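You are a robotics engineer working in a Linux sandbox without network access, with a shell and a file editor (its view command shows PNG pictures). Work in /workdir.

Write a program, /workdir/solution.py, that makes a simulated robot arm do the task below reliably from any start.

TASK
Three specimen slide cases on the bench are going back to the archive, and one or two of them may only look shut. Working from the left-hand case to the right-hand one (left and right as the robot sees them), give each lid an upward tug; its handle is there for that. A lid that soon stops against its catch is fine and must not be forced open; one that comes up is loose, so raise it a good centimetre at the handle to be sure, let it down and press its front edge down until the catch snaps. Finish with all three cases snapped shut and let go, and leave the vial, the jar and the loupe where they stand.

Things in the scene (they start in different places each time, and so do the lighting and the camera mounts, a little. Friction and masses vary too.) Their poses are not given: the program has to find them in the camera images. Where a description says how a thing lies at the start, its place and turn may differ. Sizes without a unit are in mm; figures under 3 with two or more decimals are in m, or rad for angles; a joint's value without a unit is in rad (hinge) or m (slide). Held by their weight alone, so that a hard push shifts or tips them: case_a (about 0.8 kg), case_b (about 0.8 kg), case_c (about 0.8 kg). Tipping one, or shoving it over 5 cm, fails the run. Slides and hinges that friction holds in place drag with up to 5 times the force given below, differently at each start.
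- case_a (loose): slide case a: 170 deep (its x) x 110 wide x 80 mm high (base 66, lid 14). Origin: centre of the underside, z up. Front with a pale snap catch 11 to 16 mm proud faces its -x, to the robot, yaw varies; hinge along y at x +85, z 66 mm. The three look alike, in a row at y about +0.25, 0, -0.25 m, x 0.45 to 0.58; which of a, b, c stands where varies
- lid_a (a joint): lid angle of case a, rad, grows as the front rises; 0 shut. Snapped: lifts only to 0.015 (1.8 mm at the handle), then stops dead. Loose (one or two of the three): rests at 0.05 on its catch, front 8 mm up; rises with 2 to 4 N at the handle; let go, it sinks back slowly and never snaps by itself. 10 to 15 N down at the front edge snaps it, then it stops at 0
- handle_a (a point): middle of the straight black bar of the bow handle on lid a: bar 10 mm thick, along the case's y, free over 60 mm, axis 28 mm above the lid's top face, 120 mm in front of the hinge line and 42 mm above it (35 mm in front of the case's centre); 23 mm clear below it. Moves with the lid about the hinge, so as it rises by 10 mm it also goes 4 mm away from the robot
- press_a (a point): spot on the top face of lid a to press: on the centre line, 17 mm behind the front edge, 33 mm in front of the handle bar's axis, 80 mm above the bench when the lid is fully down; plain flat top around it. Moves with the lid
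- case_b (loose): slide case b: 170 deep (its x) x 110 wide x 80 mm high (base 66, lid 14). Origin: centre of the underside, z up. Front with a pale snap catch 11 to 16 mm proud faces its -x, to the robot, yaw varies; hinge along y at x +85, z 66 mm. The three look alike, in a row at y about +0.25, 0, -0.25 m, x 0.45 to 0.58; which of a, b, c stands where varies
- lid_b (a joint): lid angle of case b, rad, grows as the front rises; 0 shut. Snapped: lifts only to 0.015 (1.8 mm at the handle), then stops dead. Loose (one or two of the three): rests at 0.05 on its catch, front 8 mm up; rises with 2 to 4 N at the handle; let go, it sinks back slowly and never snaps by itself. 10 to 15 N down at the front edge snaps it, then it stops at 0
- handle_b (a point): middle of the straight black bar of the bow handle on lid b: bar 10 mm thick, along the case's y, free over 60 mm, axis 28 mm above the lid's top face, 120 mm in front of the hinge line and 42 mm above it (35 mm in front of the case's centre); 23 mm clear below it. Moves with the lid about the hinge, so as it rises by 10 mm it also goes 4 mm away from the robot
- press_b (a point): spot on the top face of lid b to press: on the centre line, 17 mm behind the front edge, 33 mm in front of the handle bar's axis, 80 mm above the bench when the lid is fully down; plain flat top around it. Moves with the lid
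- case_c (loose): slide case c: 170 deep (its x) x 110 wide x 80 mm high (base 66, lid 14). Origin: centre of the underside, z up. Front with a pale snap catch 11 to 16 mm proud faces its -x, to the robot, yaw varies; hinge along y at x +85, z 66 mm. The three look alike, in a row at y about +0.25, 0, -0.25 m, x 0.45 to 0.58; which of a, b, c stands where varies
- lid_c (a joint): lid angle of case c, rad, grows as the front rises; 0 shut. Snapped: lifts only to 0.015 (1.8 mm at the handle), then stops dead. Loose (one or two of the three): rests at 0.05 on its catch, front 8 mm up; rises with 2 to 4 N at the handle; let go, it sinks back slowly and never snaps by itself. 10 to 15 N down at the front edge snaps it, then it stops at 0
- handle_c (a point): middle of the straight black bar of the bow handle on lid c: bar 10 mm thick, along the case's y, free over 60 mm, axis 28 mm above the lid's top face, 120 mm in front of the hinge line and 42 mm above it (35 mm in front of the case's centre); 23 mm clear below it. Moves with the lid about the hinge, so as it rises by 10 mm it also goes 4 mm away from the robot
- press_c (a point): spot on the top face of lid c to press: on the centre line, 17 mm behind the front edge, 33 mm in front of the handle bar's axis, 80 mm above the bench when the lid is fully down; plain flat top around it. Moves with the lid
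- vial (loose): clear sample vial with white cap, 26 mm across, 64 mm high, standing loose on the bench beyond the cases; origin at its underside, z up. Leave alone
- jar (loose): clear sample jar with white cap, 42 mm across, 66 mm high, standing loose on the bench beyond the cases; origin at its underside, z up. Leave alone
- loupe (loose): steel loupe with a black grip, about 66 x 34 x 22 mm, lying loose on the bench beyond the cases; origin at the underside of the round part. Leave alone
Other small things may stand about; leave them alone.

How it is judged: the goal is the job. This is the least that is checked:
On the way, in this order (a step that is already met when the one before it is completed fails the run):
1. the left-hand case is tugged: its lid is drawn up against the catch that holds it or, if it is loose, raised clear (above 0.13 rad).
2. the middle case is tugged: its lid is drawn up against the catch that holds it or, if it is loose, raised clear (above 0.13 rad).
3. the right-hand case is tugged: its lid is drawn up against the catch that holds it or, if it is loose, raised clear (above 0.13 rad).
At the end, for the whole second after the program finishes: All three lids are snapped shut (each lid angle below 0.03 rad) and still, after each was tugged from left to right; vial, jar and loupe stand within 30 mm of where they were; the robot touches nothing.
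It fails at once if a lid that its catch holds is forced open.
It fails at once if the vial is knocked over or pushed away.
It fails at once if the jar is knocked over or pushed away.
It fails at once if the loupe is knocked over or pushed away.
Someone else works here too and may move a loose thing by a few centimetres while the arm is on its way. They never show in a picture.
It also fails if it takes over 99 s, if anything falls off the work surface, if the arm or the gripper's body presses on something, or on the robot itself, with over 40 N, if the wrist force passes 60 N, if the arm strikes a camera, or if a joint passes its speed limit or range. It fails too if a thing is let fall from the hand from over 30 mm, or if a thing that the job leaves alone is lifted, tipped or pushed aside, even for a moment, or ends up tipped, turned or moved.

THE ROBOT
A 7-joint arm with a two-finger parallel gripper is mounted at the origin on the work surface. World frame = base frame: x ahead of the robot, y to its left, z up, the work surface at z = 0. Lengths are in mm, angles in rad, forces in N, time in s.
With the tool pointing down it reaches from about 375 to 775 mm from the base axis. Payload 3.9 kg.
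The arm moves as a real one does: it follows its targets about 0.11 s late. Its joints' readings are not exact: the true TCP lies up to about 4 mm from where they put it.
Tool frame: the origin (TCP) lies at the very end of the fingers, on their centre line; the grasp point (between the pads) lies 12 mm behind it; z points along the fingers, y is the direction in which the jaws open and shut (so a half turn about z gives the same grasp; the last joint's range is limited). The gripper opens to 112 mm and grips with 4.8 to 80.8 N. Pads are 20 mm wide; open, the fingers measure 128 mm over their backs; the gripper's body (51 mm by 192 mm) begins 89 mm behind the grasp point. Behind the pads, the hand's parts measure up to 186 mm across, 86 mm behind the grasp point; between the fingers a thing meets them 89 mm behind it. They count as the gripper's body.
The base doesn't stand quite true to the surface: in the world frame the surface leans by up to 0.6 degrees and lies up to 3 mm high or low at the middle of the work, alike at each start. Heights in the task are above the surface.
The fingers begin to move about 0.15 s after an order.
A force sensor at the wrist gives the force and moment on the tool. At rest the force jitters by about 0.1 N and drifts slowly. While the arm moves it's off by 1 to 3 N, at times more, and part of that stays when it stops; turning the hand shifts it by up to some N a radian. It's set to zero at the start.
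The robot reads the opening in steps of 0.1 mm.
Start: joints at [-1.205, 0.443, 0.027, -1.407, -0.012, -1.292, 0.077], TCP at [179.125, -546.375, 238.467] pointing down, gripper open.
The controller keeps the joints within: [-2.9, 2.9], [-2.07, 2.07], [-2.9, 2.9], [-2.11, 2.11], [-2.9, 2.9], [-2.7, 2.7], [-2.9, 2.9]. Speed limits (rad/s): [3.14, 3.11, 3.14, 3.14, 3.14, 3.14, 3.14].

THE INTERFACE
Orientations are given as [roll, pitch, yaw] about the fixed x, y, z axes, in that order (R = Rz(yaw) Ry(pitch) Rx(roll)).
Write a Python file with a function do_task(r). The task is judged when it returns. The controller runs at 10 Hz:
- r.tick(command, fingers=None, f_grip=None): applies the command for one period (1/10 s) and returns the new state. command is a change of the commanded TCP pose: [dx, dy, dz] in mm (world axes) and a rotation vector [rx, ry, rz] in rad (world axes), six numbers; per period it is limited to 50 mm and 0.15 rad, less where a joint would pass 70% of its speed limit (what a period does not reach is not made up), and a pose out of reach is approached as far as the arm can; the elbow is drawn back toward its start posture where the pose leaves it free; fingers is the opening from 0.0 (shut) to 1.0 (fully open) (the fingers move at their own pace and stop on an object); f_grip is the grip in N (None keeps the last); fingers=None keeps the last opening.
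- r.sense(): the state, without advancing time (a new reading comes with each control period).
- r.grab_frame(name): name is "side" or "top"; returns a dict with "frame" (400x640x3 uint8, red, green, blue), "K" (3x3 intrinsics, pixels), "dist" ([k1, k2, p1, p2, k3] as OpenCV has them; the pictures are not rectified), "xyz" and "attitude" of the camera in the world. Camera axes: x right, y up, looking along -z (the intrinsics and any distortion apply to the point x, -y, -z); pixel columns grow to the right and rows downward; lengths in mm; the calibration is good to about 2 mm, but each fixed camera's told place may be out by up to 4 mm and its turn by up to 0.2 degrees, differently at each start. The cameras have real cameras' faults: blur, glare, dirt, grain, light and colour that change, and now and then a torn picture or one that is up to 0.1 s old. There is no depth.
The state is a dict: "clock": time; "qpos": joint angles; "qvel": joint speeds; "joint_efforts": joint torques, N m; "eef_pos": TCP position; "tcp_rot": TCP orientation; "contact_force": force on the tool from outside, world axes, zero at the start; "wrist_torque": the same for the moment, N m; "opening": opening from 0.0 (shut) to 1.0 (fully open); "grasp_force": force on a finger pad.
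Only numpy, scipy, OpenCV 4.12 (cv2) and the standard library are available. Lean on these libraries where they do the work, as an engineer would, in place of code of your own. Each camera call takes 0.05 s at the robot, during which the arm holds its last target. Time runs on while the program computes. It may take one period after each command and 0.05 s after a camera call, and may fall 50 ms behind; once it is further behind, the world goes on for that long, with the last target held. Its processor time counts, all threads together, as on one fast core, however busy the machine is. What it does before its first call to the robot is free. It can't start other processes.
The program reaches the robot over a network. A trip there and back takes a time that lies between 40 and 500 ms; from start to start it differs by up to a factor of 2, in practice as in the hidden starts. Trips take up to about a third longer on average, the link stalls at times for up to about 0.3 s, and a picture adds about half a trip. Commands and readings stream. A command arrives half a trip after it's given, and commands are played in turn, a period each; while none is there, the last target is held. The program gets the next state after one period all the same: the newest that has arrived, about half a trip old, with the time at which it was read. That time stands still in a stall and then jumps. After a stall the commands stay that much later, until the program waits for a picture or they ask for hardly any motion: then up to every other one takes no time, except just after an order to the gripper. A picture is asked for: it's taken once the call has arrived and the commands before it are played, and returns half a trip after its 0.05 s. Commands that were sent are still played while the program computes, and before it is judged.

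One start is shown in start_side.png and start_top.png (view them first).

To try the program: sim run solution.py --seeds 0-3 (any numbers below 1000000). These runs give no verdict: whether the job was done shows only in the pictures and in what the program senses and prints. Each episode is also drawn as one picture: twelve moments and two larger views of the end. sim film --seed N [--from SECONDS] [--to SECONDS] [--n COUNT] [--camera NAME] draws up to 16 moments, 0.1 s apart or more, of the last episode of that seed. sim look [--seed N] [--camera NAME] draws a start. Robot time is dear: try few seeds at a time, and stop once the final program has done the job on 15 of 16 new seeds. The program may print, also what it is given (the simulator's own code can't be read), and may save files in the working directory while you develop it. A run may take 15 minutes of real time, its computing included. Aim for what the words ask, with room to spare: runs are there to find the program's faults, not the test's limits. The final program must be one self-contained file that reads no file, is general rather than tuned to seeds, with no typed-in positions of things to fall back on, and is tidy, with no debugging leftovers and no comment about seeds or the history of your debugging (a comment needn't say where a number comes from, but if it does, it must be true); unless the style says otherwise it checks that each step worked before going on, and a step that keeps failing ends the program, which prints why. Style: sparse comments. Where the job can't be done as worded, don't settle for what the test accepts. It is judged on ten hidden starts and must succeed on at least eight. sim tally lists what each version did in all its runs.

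View /workdir/start_side.png

View /workdir/start_top.png

```bash
cd /workdir; ls -la; sim --help; sim run --help; sim look --help; sim film --help; nproc
```

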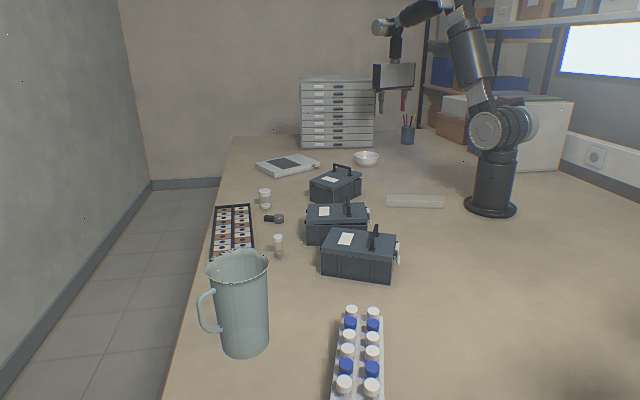

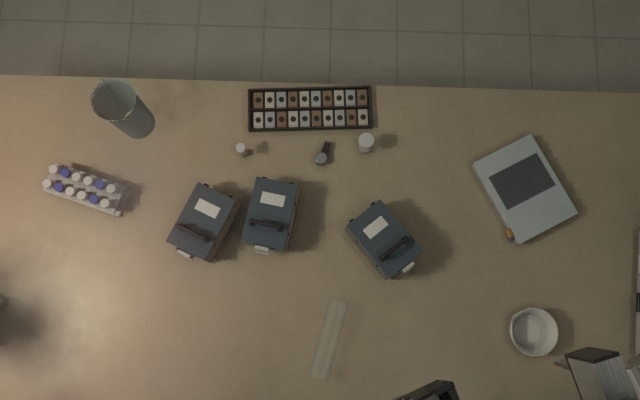

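```text
total 652
drwxr-xr-x  3 agent agent   4096 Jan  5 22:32 .
drwxr-xr-x 23 root  root    4096 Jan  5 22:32 ..
drwxr-xr-x  2 agent agent   4096 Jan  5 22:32 pics
-rw-r--r--  1 agent agent 358835 Jan  1  1970 start_side.png
-rw-r--r--  1 agent agent 291949 Jan  1  1970 start_top.png
usage: sim [-h] {run,look,film,tally} ...

positional arguments:
  {run,look,film,tally}

options:
  -h, --help            show this help message and exit
usage: sim run [-h] [--seeds SEEDS] [--film] program

positional arguments:
  program

options:
  -h, --help     show this help message and exit
  --seeds SEEDS
  --film
usage: sim look [-h] [--seed SEED] [--camera CAMERA]

options:
  -h, --help       show this help message and exit
  --seed SEED
  --camera CAMERA
usage: sim film [-h] [--seed SEED] [--from START] [--to STOP] [--n N]
                [--camera CAMERA]

options:
  -h, --help       show this help message and exit
  --seed SEED
  --from START
  --to STOP
  --n N
  --camera CAMERA
4
```

```bash
cd /workdir; for s in 1 2 3 4 5 6; do sim look --seed $s --camera top; done; ls -la pics; sim tally; python3 -c "import cv2, scipy, matplotlib; print('ok')"
```

```text
picture: /workdir/pics/look_1.png
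picture: /workdir/pics/look_2.png
picture: /workdir/pics/look_3.png
picture: /workdir/pics/look_4.png
picture: /workdir/pics/look_5.png
picture: /workdir/pics/look_6.png
total 1904
drwxr-xr-x 2 agent agent   4096 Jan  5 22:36 .
drwxr-xr-x 3 agent agent   4096 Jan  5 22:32 ..
-rw-r--r-- 1 agent agent 297878 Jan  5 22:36 look_1.png
-rw-r--r-- 1 agent agent 366356 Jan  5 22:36 look_2.png
-rw-r--r-- 1 agent agent 302466 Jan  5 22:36 look_3.png
-rw-r--r-- 1 agent agent 292720 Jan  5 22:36 look_4.png
-rw-r--r-- 1 agent agent 292611 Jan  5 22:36 look_5.png
-rw-r--r-- 1 agent agent 380540 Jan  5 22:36 look_6.png
no runs yet
Traceback (most recent call last):
  File "<string>", line 1, in <module>
    import cv2, scipy, matplotlib; print('ok')
    ^^^^^^^^^^^^^^^^^^^^^^^^^^^^^
ModuleNotFoundError: No module named 'matplotlib'
```

```bash
cd /workdir; python3 -c "
import cv2,numpy as np
I=[cv2.imread(f'pics/look_{i}.png') for i in range(1,7)];print(I[0].shape)
cv2.imwrite('m.png',np.vstack([np.hstack(I[i:i+2]) for i in (0,2,4)]))"
```

View /workdir/m.png

```text
(400, 640, 3)
```

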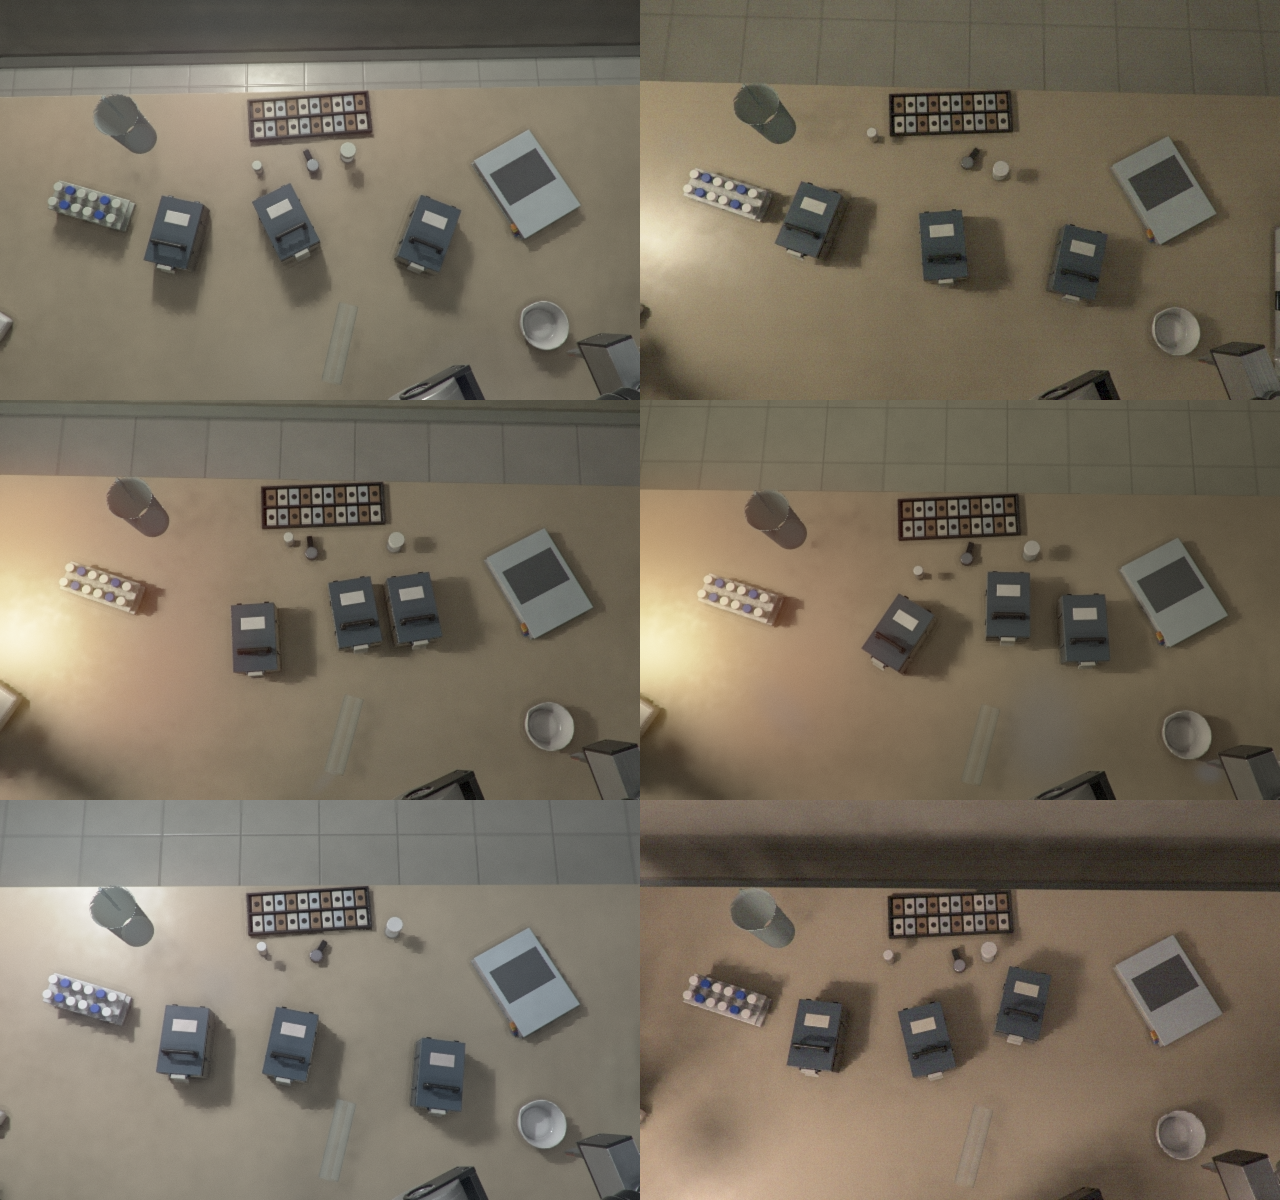

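```bash
cd /workdir; mkdir -p d; cat > probe.py <<'E'
import pickle, numpy as np, time
def do_task(r):
    s=r.sense(); print(s)
    F=[]
    for n in ("top","side","top","top"):
        F.append((n,r.grab_frame(n))); print(r.sense()["clock"])
    for n,f in F[:2]: print(n,{k:v for k,v in f.items() if k!="frame"})
    pickle.dump(F,open("d/p_%d.pkl"%int(abs(F[0][1]["xyz"][0])*1000),"wb"))
E
sim run probe.py --seeds 0-6; ls d
```

```text
seed 0: ran (2.5 s)
  peaks (forces smoothed over 0.04 s; joint_speed as a share of its limit): {'wrist_N': 0.02, 'joint_speed': 0.0}
  printed:
    {'clock': 0.0, 'qpos': array([-1.20511447,  0.44351315,  0.02753414, -1.40801975, -0.01209754,
           -1.29166364,  0.07704394]), 'qvel': array([-5.77083785e-04, -2.44531238e-04, -5.07639465e-04, -1.11956716e-04,
            9.29332341e-04,  1.39162953e-03,  6.60458557e-05]), 'joint_efforts': array([-2.77093907e-01, -3.28196500e+01, -1.59295766e+00,  1.30315947e+01,
           -7.42919738e-01,  1.61533403e-02,  1.56404173e-02]), 'eef_pos': array([ 179.08071493, -546.00065519,  237.83722629]), 'tcp_rot': array([-3.14151418e+00,  1.44719161e-03, -1.25393686e+00]), 'contact_force': array([0., 0., 0.]), 'wrist_torque': array([-0.00343315, -0.00222069, -0.005164  ]), 'grasp_force': 0.0, 'opening': 1.0005173951828725}
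    0.2083
    0.5333
    0.8083
    1.1083
    top {'K': array([[512.11111111,   0.        , 324.94444444],
           [  0.        , 512.11111111, 211.94444444],
           [  0.        ,   0.        ,   1.        ]]), 'dist': array([-0.0057,  0.    ,  0.    ,  0.    ,  0.    ]), 'xyz': array([ 328.06939729,  -24.07620549, 1331.7438729 ]), 'attitude': array([ 1.97015667e-01,  9.99064713e-04, -1.57666865e+00])}
    side {'K': array([[366.73,   0.  , 320.78],
           [  0.  , 366.79, 191.74],
           [  0.  ,   0.  ,   1.  ]]), 'dist': array([-3.283e-02,  3.659e-02, -2.300e-04,  3.000e-05, -1.260e-02]), 'xyz': array([ 739.04051298, 1030.13095064,  519.34281092]), 'attitude': array([ 1.19206796, -0.01043324,  2.99446475])}
seed 1: ran (2.74 s)
  peaks (forces smoothed over 0.04 s; joint_speed as a share of its limit): {'wrist_N': 0.02, 'joint_speed': 0.0}
  printed:
    {'clock': 0.0, 'qpos': array([-1.2050863 ,  0.44353897,  0.02749485, -1.4080478 , -0.01208958,
           -1.29158912,  0.07698826]), 'qvel': array([-4.82586361e-04, -4.54161549e-06,  7.25262964e-04,  4.47085409e-04,
            1.01044957e-03,  9.01114127e-04,  2.51183534e-04]), 'joint_efforts': array([-2.74807492e-01, -3.28026369e+01, -1.58477884e+00,  1.30518469e+01,
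           -7.27764681e-01,  2.26875642e-02,  1.53740378e-02]), 'eef_pos': array([ 179.08249969, -546.00986297,  237.81336312]), 'tcp_rot': array([-3.14152091e+00,  1.42640984e-03, -1.25389038e+00]), 'contact_force': array([0., 0., 0.]), 'wrist_torque': array([ 0.00509589, -0.01165915,  0.00344948]), 'grasp_force': 0.0, 'opening': 1.0005173951828725}
    0.2583
    0.6167
    0.975
    1.325
    top {'K': array([[512.11111111,   0.        , 324.94444444],
           [  0.        , 512.11111111, 211.94444444],
           [  0.        ,   0.        ,   1.        ]]), 'dist': array([-0.0057,  0.    ,  0.    ,  0.    ,  0.    ]), 'xyz': array([ 312.86650556,  -14.31410347, 1354.30130239]), 'attitude': array([ 0.20416422,  0.00640334, -1.59063459])}
    side {'K': array([[366.73,   0.  , 320.78],
           [  0.  , 366.79, 191.74],
           [  0.  ,   0.  ,   1.  ]]), 'dist': array([-3.283e-02,  3.659e-02, -2.300e-04,  3.000e-05, -1.260e-02]), 'xyz': array([ 738.44439218, 1044.63291972,  533.5523537 ]), 'attitude': array([1.18160199, 0.02876186, 2.97491089])}
seed 2: ran (2.8 s)
  peaks (forces smoothed over 0.04 s; joint_speed as a share of its limit): {'wrist_N': 0.02, 'joint_speed': 0.0}
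  printed:
    {'clock': 0.0, 'qpos': array([-1.20504838,  0.44353993,  0.02751297, -1.40802238, -0.01212023,
           -1.29156652,  0.07700703]), 'qvel': array([ 4.71966899e-04,  2.53291246e-04,  4.14812605e-04, -5.83069389e-04,
            9.30676133e-04,  5.71384247e-04,  5.14275858e-05]), 'joint_efforts': array([-2.77400830e-01, -3.28182530e+01, -1.61020627e+00,  1.30314091e+01,
           -7.38258817e-01,  1.73079955e-02, -2.76194448e-03]), 'eef_pos': array([ 179.11082264, -546.0236423 ,  237.82278768]), 'tcp_rot': array([-3.14153897e+00,  1.37760811e-03, -1.25384671e+00]), 'contact_force': array([0., 0., 0.]), 'wrist_torque': array([ 0.00128338,  0.00669548, -0.00364661]), 'grasp_force': 0.0, 'opening': 1.0005173951828725}
    0.2583
    0.6167
    0.9667
    1.4
    top {'K': array([[512.11111111,   0.        , 324.94444444],
           [  0.        , 512.11111111, 211.94444444],
           [  0.        ,   0.        ,   1.        ]]), 'dist': array([-0.0057,  0.    ,  0.    ,  0.    ,  0.    ]), 'xyz': array([ 322.51899102,    3.5899742 , 1357.49302832]), 'attitude': array([ 0.1993623 , -0.02366625, -1.55628988])}
    side {'K': array([[366.73,   0.  , 320.78],
           [  0.  , 366.79, 191.74],
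           [  0.  ,   0.  ,   1.  ]]), 'dist': array([-3.283e-02,  3.659e-02, -2.300e-04,  3.000e-05, -1.260e-02]), 'xyz': array([ 734.00325514, 1047.27956703,  554.92894681]), 'attitude': array([1.16815935e+00, 2.05835205e-03, 3.00734388e+00])}
seed 3: ran (2.68 s)
  peaks (forces smoothed over 0.04 s; joint_speed as a share of its limit): {'wrist_N': 0.02, 'joint_speed': 0.0}
  printed:
    {'clock': 0.0, 'qpos': array([-1.2050757 ,  0.44353487,  0.02748483, -1.40802558, -0.01205167,
           -1.29160397,  0.07701592]), 'qvel': array([ 1.34650419e-04,  3.80829907e-04, -9.99804230e-05, -4.32609673e-04,
            6.17596651e-04,  1.74052476e-05, -3.28441117e-05]), 'joint_efforts': array([-2.60128095e-01, -3.28109879e+01, -1.60132391e+00,  1.30158719e+01,
           -7.38701126e-01,  2.71828279e-02,  1.89247454e-02]), 'eef_pos': array([ 179.09642021, -546.00841209,  237.82274092]), 'tcp_rot': array([-3.14148822e+00,  1.41755582e-03, -1.25392721e+00]), 'contact_force': array([0., 0., 0.]), 'wrist_torque': array([-0.00339153, -0.00471484, -0.00720982]), 'grasp_force': 0.0, 'opening': 1.0005173951828725}
    0.2583
    0.5917
    0.9083
    1.2833
    top {'K': array([[512.11111111,   0.        , 324.94444444],
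           [  0.        , 512.11111111, 211.94444444],
           [  0.        ,   0.        ,   1.        ]]), 'dist': array([-0.0057,  0.    ,  0.    ,  0.    ,  0.    ]), 'xyz': array([ 335.77116372,  -13.33612889, 1358.88369934]), 'attitude': array([ 0.17290122,  0.00857884, -1.54769209])}
    side {'K': array([[366.73,   0.  , 320.78],
           [  0.  , 366.79, 191.74],
           [  0.  ,   0.  ,   1.  ]]), 'dist': array([-3.283e-02,  3.659e-02, -2.300e-04,  3.000e-05, -1.260e-02]), 'xyz': array([ 718.63385107, 1052.06879045,  518.99496025]), 'attitude': array([ 1.21431839e+00, -1.05550843e-03,  2.99684043e+00])}
seed 4: ran (2.66 s)
  peaks (forces smoothed over 0.04 s; joint_speed as a share of its limit): {'wrist_N': 0.02, 'joint_speed': 0.0}
  printed:
    {'clock': 0.0, 'qpos': array([-1.20507966,  0.44354016,  0.02750502, -1.40800299, -0.0120837 ,
           -1.29160589,  0.07695478]), 'qvel': array([-1.17705932e-04, -2.63865891e-04, -2.69125718e-04,  4.04490965e-05,
            8.65440658e-04,  2.81150588e-04, -3.45196144e-05]), 'joint_efforts': array([-2.71295382e-01, -3.28320218e+01, -1.60754105e+00,  1.30345291e+01,
           -7.46440598e-01,  3.97054006e-02, -6.88336676e-03]), 'eef_pos': array([ 179.0987032 , -546.02035902,  237.82861383]), 'tcp_rot': array([-3.14150892e+00,  1.40027590e-03, -1.25384322e+00]), 'contact_force': array([0., 0., 0.]), 'wrist_torque': array([ 0.01339164, -0.00961843,  0.01438109]), 'grasp_force': 0.0, 'opening': 1.0005173951828725}
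    0.25
    0.6417
    0.9583
    1.2667
    top {'K': array([[512.11111111,   0.        , 324.94444444],
           [  0.        , 512.11111111, 211.94444444],
           [  0.        ,   0.        ,   1.        ]]), 'dist': array([-0.0057,  0.    ,  0.    ,  0.    ,  0.    ]), 'xyz': array([ 313.48039163,  -27.13706398, 1358.53758405]), 'attitude': array([ 0.20559825,  0.0138484 , -1.55760122])}
    side {'K': array([[366.73,   0.  , 320.78],
           [  0.  , 366.79, 191.74],
           [  0.  ,   0.  ,   1.  ]]), 'dist': array([-3.283e-02,  3.659e-02, -2.300e-04,  3.000e-05, -1.260e-02]), 'xyz': array([ 754.06057288, 1018.14277553,  548.09252021]), 'attitude': array([1.17620282e+00, 1.32371041e-03, 2.95288044e+00])}
seed 5: ran (2.82 s)
  peaks (forces smoothed over 0.04 s; joint_speed as a share of its limit): {'wrist_N': 0.02, 'joint_speed': 0.0}
  printed:
    {'clock': 0.0, 'qpos': array([-1.20507358,  0.44351028,  0.02749769, -1.40806854, -0.01207835,
           -1.29164129,  0.07694625]), 'qvel': array([-0.00024783, -0.00054973,  0.00022406, -0.00012203,  0.00090244,
           -0.00040443, -0.00040919]), 'joint_efforts': array([-2.64199259e-01, -3.28361540e+01, -1.59194827e+00,  1.30080408e+01,
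           -7.49510653e-01,  1.30828187e-02,  2.25832077e-02]), 'eef_pos': array([ 179.08423452, -545.98099474,  237.82152147]), 'tcp_rot': array([-3.14151301e+00,  1.47134338e-03, -1.25383594e+00]), 'contact_force': array([0., 0., 0.]), 'wrist_torque': array([-0.00113175,  0.00302933,  0.00485605]), 'grasp_force': 0.0, 'opening': 1.0005173951828725}
    0.4083
    0.7833
    1.0833
    1.4167
    top {'K': array([[512.11111111,   0.        , 324.94444444],
           [  0.        , 512.11111111, 211.94444444],
           [  0.        ,   0.        ,   1.        ]]), 'dist': array([-0.0057,  0.    ,  0.    ,  0.    ,  0.    ]), 'xyz': array([ 321.84618756,   -1.79714451, 1345.74768331]), 'attitude': array([ 0.19307744, -0.01207186, -1.58558163])}
    side {'K': array([[366.73,   0.  , 320.78],
           [  0.  , 366.79, 191.74],
           [  0.  ,   0.  ,   1.  ]]), 'dist': array([-3.283e-02,  3.659e-02, -2.300e-04,  3.000e-05, -1.260e-02]), 'xyz': array([ 722.53762978, 1041.50749263,  537.76018885]), 'attitude': array([1.19712963, 0.03178835, 2.98453417])}
seed 6: ran (3.12 s)
  peaks (forces smoothed over 0.04 s; joint_speed as a share of its limit): {'wrist_N': 0.02, 'joint_speed': 0.0}
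  printed:
    {'clock': 0.0, 'qpos': array([-1.205117  ,  0.44350566,  0.02749667, -1.40803767, -0.01212959,
           -1.29157138,  0.07699499]), 'qvel': array([ 1.11734439e-04, -3.14454539e-04, -1.78669582e-04,  8.82481630e-05,
            7.49122885e-04,  2.41669557e-04,  2.66781264e-05]), 'joint_efforts': array([-2.56867444e-01, -3.28035186e+01, -1.59223160e+00,  1.30346467e+01,
           -7.57028310e-01,  2.60286858e-02,  3.49582040e-03]), 'eef_pos': array([ 179.05900145, -546.03210341,  237.8379321 ]), 'tcp_rot': array([-3.14155473e+00,  1.36243078e-03, -1.25391526e+00]), 'contact_force': array([0., 0., 0.]), 'wrist_torque': array([0.00589157, 0.00214401, 0.00273255]), 'grasp_force': 0.0, 'opening': 1.0005173951828725}
    0.2667
    0.7
    1.2833
    1.7
    top {'K': array([[512.11111111,   0.        , 324.94444444],
           [  0.        , 512.11111111, 211.94444444],
           [  0.        ,   0.        ,   1.        ]]), 'dist': array([-0.0057,  0.    ,  0.    ,  0.    ,  0.    ]), 'xyz': array([ 349.88925322,  -28.29678085, 1346.8723759 ]), 'attitude': array([ 1.81713212e-01, -3.53056121e-04, -1.55898638e+00])}
    side {'K': array([[366.73,   0.  , 320.78],
           [  0.  , 366.79, 191.74],
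           [  0.  ,   0.  ,   1.  ]]), 'dist': array([-3.283e-02,  3.659e-02, -2.300e-04,  3.000e-05, -1.260e-02]), 'xyz': array([ 739.92509866, 1028.78744162,  531.03286634]), 'attitude': array([ 1.20479865, -0.01635332,  2.97801195])}
7 run
p_312866.pkl
p_313480.pkl
p_321846.pkl
p_322518.pkl
p_328069.pkl
p_335771.pkl
p_349889.pkl
```

```bash
cd /workdir; cat > t1.py <<'E'
import pickle,glob,cv2,numpy as np
from scipy.spatial.transform import Rotation as Rot
def project(f,P):
    R=Rot.from_euler('xyz',f['attitude']).as_matrix()
    c=((P.reshape(-1,3)-f['xyz'])@R)*[1,-1,-1]
    return cv2.projectPoints(c,np.zeros(3),np.zeros(3),f['K'],f['dist'])[0].reshape(P.shape[:-1]+(2,))
out=[]
for p in sorted(glob.glob('d/p_*'))[:4]:
    F=pickle.load(open(p,'rb'));f=F[0][1]
    X,Y=np.meshgrid(np.arange(700,340,-.6),np.arange(450,-450,-.6),indexing='ij')
    uv=project(f,np.dstack([X,Y,X*0+80])).astype('f4')
    im=np.mean([F[i][1]['frame'] for i in (0,2,3)],0).astype('f4')
    out.append(np.clip(cv2.remap(im,uv,None,cv2.INTER_CUBIC)*1.6,0,255)[...,::-1])
cv2.imwrite('m.png',np.vstack(out[:3]))
E
python3 t1.py
```

View /workdir/m.png

```text
[ WARN:0@1.203] global loadsave.cpp:1063 imwrite_ Unsupported depth image for selected encoder is fallbacked to CV_8U.
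```

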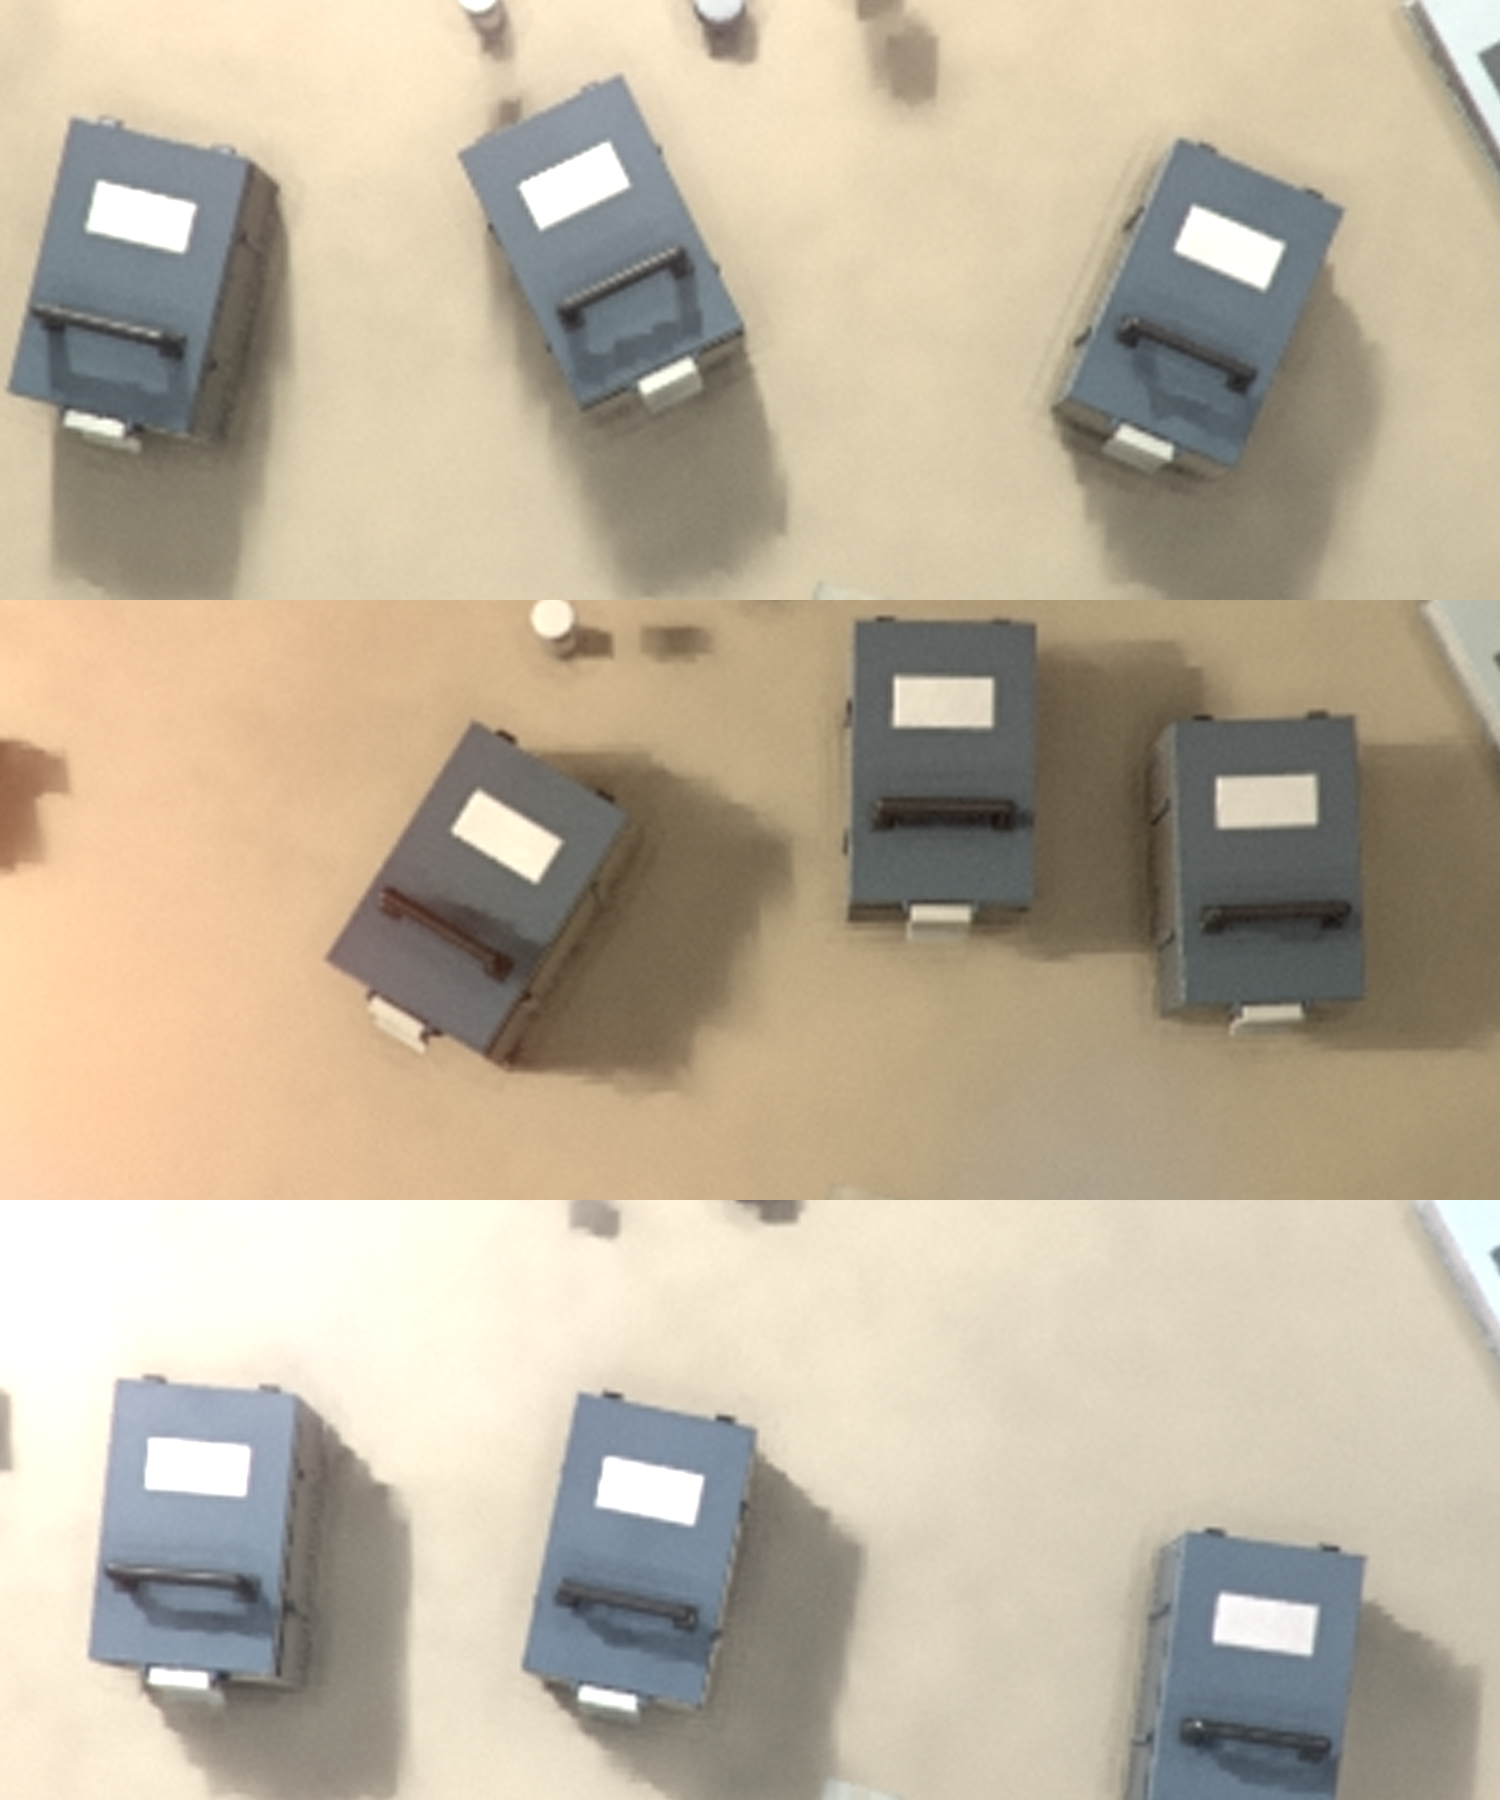

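```bash
cd /workdir; cat > vis.py <<'E'
"""Tug three slide-case lids from left to right and snap the loose ones shut."""
import cv2
import numpy as np
from scipy.ndimage import map_coordinates
from scipy.optimize import minimize
from scipy.spatial.transform import Rotation

# Case geometry in its own frame, mm. A case pose is (x, y, yaw).
LID_Z = 80.0
LID_HALF = (85.0, 55.0)
LABEL_X, LABEL_HALF = 37.0, (15.0, 30.0)
HANDLE_X, HANDLE_Z = -35.0, 108.0
PRESS_X = -68.0
UP = np.array([0.0, 0.0, 1.0])


class StepFailed(Exception):
    pass


def on_case(pose, x, y, z):
    c, s = np.cos(pose[2]), np.sin(pose[2])
    return np.stack(np.broadcast_arrays(pose[0] + c * x - s * y, pose[1] + s * x + c * y, z), -1)


def project(shot, points):
    turn = Rotation.from_euler("xyz", shot["attitude"]).as_matrix()
    local = (points.reshape(-1, 3) - shot["xyz"]) @ turn * [1, -1, -1]
    return cv2.projectPoints(local, np.zeros(3), np.zeros(3), shot["K"], shot["dist"])[0][:, 0]


def lid_plane_view(shot, corner, shape, step):
    """Log brightness in the plane of the lids; rows run along x and columns along y."""
    turn = Rotation.from_euler("xyz", shot["attitude"]).as_matrix()
    origin = np.array([*corner, LID_Z]) - shot["xyz"]
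    to_camera = np.diag([1, -1, -1]) @ turn.T @ np.column_stack([[0, step, 0], [step, 0, 0], origin])
    maps = cv2.initUndistortRectifyMap(shot["K"], shot["dist"], np.linalg.inv(to_camera),
                                       np.eye(3), shape[::-1], cv2.CV_32FC1)
    grey = cv2.cvtColor(shot["frame"], cv2.COLOR_RGB2GRAY).astype(np.float32)
    return np.log(cv2.remap(grey, *maps, cv2.INTER_LINEAR) + 10)


def label_template(yaw, step, reach):
    x, y = np.mgrid[-reach:reach + 1:step, -reach:reach + 1:step]
    local = on_case((0, 0, -yaw), x, y, 0)[..., :2]
    inside = np.clip((LABEL_HALF - np.abs(local)) / 5 + 0.5, 0, 1)
    return inside.prod(-1).astype(np.float32)


def outline(centre_x, half):
    """Points along a rectangle's sides, and their outward normals."""
    points, normals = [], []
    for axis in (0, 1):
        for sign in (-1, 1):
            normal = sign * np.eye(2)[axis]
            for along in np.arange(3 - half[1 - axis], half[1 - axis] - 2, 3):
                points.append((centre_x, 0) + normal * half + along * np.eye(2)[1 - axis])
                normals.append(normal)
    return np.array(points), np.array(normals)


EDGES, NORMALS = map(np.vstack, zip(outline(0, LID_HALF), outline(LABEL_X, LABEL_HALF)))
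TO_LID = NORMALS * np.where((np.abs(EDGES) < LID_HALF).all(1), 1, -1)[:, None]


def fit_edges(shot, guess):
    """Refine a pose on the edges of the lid and its label; the lid is darker and bluer."""
    colour = np.log(cv2.GaussianBlur(shot["frame"].astype(np.float32), (0, 0), 0.7) + 10)
    lidness = 0.75 * colour[..., 2] - colour[..., 0]
    pairs = np.vstack([EDGES + 2 * TO_LID, EDGES - 2 * TO_LID])

    def cost(pose):
        pixels = project(shot, on_case(pose, *pairs.T, LID_Z))
        on, off = map_coordinates(lidness, pixels.T[::-1], order=1).reshape(2, -1)
        return -np.tanh((on - off) / 0.3).mean()

    simplex = np.vstack([guess, guess + np.diag([2, 2, 0.04])])
    return minimize(cost, guess, method="Nelder-Mead",
                    options={"initial_simplex": simplex, "xatol": 0.05, "maxfev": 120}).x


def find_cases(shot):
    """Poses of the cases that show in a top picture, from left to right."""
    corner, step, reach = np.array([360.0, -520.0]), 2, 38
    view = lid_plane_view(shot, corner, (190, 520), step)
    yaws = np.radians(np.arange(-54, 55, 6))
    scores = np.array([cv2.matchTemplate(view, label_template(yaw, step, reach), cv2.TM_CCOEFF_NORMED)
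                       for yaw in yaws])
    best, poses = scores.max(0), []
    for _ in range(4):
        _, score, _, (col, row) = cv2.minMaxLoc(best)
        print(' score',round(score,2))
        if score < 0.8:
            break
        cv2.circle(best, (col, row), 35, 0, -1)
        label = (*(corner + reach + step * np.array([row, col])), yaws[scores[:, row, col].argmax()])
        poses.append(fit_edges(shot, np.array([*on_case(label, -LABEL_X, 0, 0)[:2], label[2]])))
    return sorted(poses, key=lambda pose: -pose[1])
E
cat > t2.py <<'E'
from vis import *
import pickle,glob,time
out=[];so=[]
for p in sorted(glob.glob('d/p_*')):
    F=pickle.load(open(p,'rb'))
    for i in (0,2):
        t=time.process_time();P=find_cases(F[i][1]);print(np.round(P,3).tolist(),time.process_time()-t)
    row=[]
    for k,(x0,y0,w,h,s) in ((0,(120,160,360,160,2.5)),(1,(250,150,200,160,2.5))):
        f=F[k][1];im=cv2.resize(f['frame'][y0:y0+h,x0:x0+w,::-1],None,fx=s,fy=s,interpolation=cv2.INTER_CUBIC)
        for q in P:
            for u in np.vstack([project(f,on_case(q,*EDGES[::2].T,80)),project(f,on_case(q,-35,np.arange(-30,31,5),108))]):
                u=((u-(x0,y0)+.5)*s-.5).round().astype(int);cv2.circle(im,tuple(map(int,u)),0,(0,0,255))
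        row.append(im)
    out.append(np.hstack(row))
cv2.imwrite('m.png',np.vstack(out[3:]))
E
python3 t2.py | tr -d '\n' | sed 's/\]\]/]]\n/g'
```

View /workdir/m.png

```text
 score 0.99 score 0.99 score 0.98 score 0.55[[534.17, 372.037, -0.226], [555.358, 89.859, 0.45], [517.899, -272.987, -0.403]]
 0.10477214899999998 score 0.99 score 0.99 score 0.98 score 0.52[[534.084, 371.958, -0.227], [555.346, 89.873, 0.45], [517.893, -273.004, -0.402]]
 0.07485347099999995 score 0.99 score 0.99 score 0.99 score 0.61[[527.15, 163.677, -0.545], [601.984, -115.74, -0.008], [543.231, -311.153, 0.035]]
 0.07851578900000011 score 0.99 score 0.99 score 0.99 score 0.61[[527.166, 163.663, -0.545], [601.987, -115.68, -0.008], [543.189, -311.147, 0.035]]
 0.07087099600000002 score 0.99 score 0.99 score 0.99 score 0.63[[503.392, 333.888, -0.095], [490.163, 66.835, -0.199], [409.537, -304.372, -0.132]]
 0.07386054399999997 score 0.99 score 0.99 score 0.99 score 0.65[[503.381, 333.941, -0.095], [490.154, 66.861, -0.199], [409.546, -304.4, -0.131]]
 0.0724477429999999 score 0.98 score 0.98 score 0.98 score 0.67[[555.944, 372.536, -0.318], [496.949, 31.432, 0.106], [459.39, -312.656, -0.222]]
 0.07840152799999989 score 0.98 score 0.98 score 0.98 score 0.65[[556.057, 372.791, -0.321], [497.052, 31.525, 0.106], [459.345, -312.584, -0.228]]
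 0.06947468599999995 score 0.99 score 0.97 score 0.94 score 0.55[[490.244, 209.38, 0.048], [586.004, -25.492, 0.117], [523.975, -268.553, -0.317]]
 0.07085182400000001 score 0.99 score 0.97 score 0.94 score 0.56[[490.238, 209.374, 0.048], [586.01, -25.424, 0.118], [523.94, -268.569, -0.318]]
 0.06967237699999984 score 0.99 score 0.99 score 0.99 score 0.52[[491.252, 181.138, 0.092], [561.543, -72.4, 0.192], [576.536, -222.7, 0.189]]
 0.07791024899999988 score 0.99 score 0.99 score 0.99 score 0.51[[491.122, 181.128, 0.092], [561.54, -72.381, 0.191], [576.548, -222.676, 0.189]]
 0.07139298599999999 score 0.98 score 0.98 score 0.96 score 0.5[[521.546, 348.65, -0.107], [513.848, 69.079, 0.26], [609.017, -172.338, -0.217]]
 0.0722078749999997 score 0.98 score 0.98 score 0.96 score 0.51[[521.529, 348.6, -0.109], [513.814, 69.065, 0.26], [609.366, -172.501, -0.215]]
 0.07364925200000005
```

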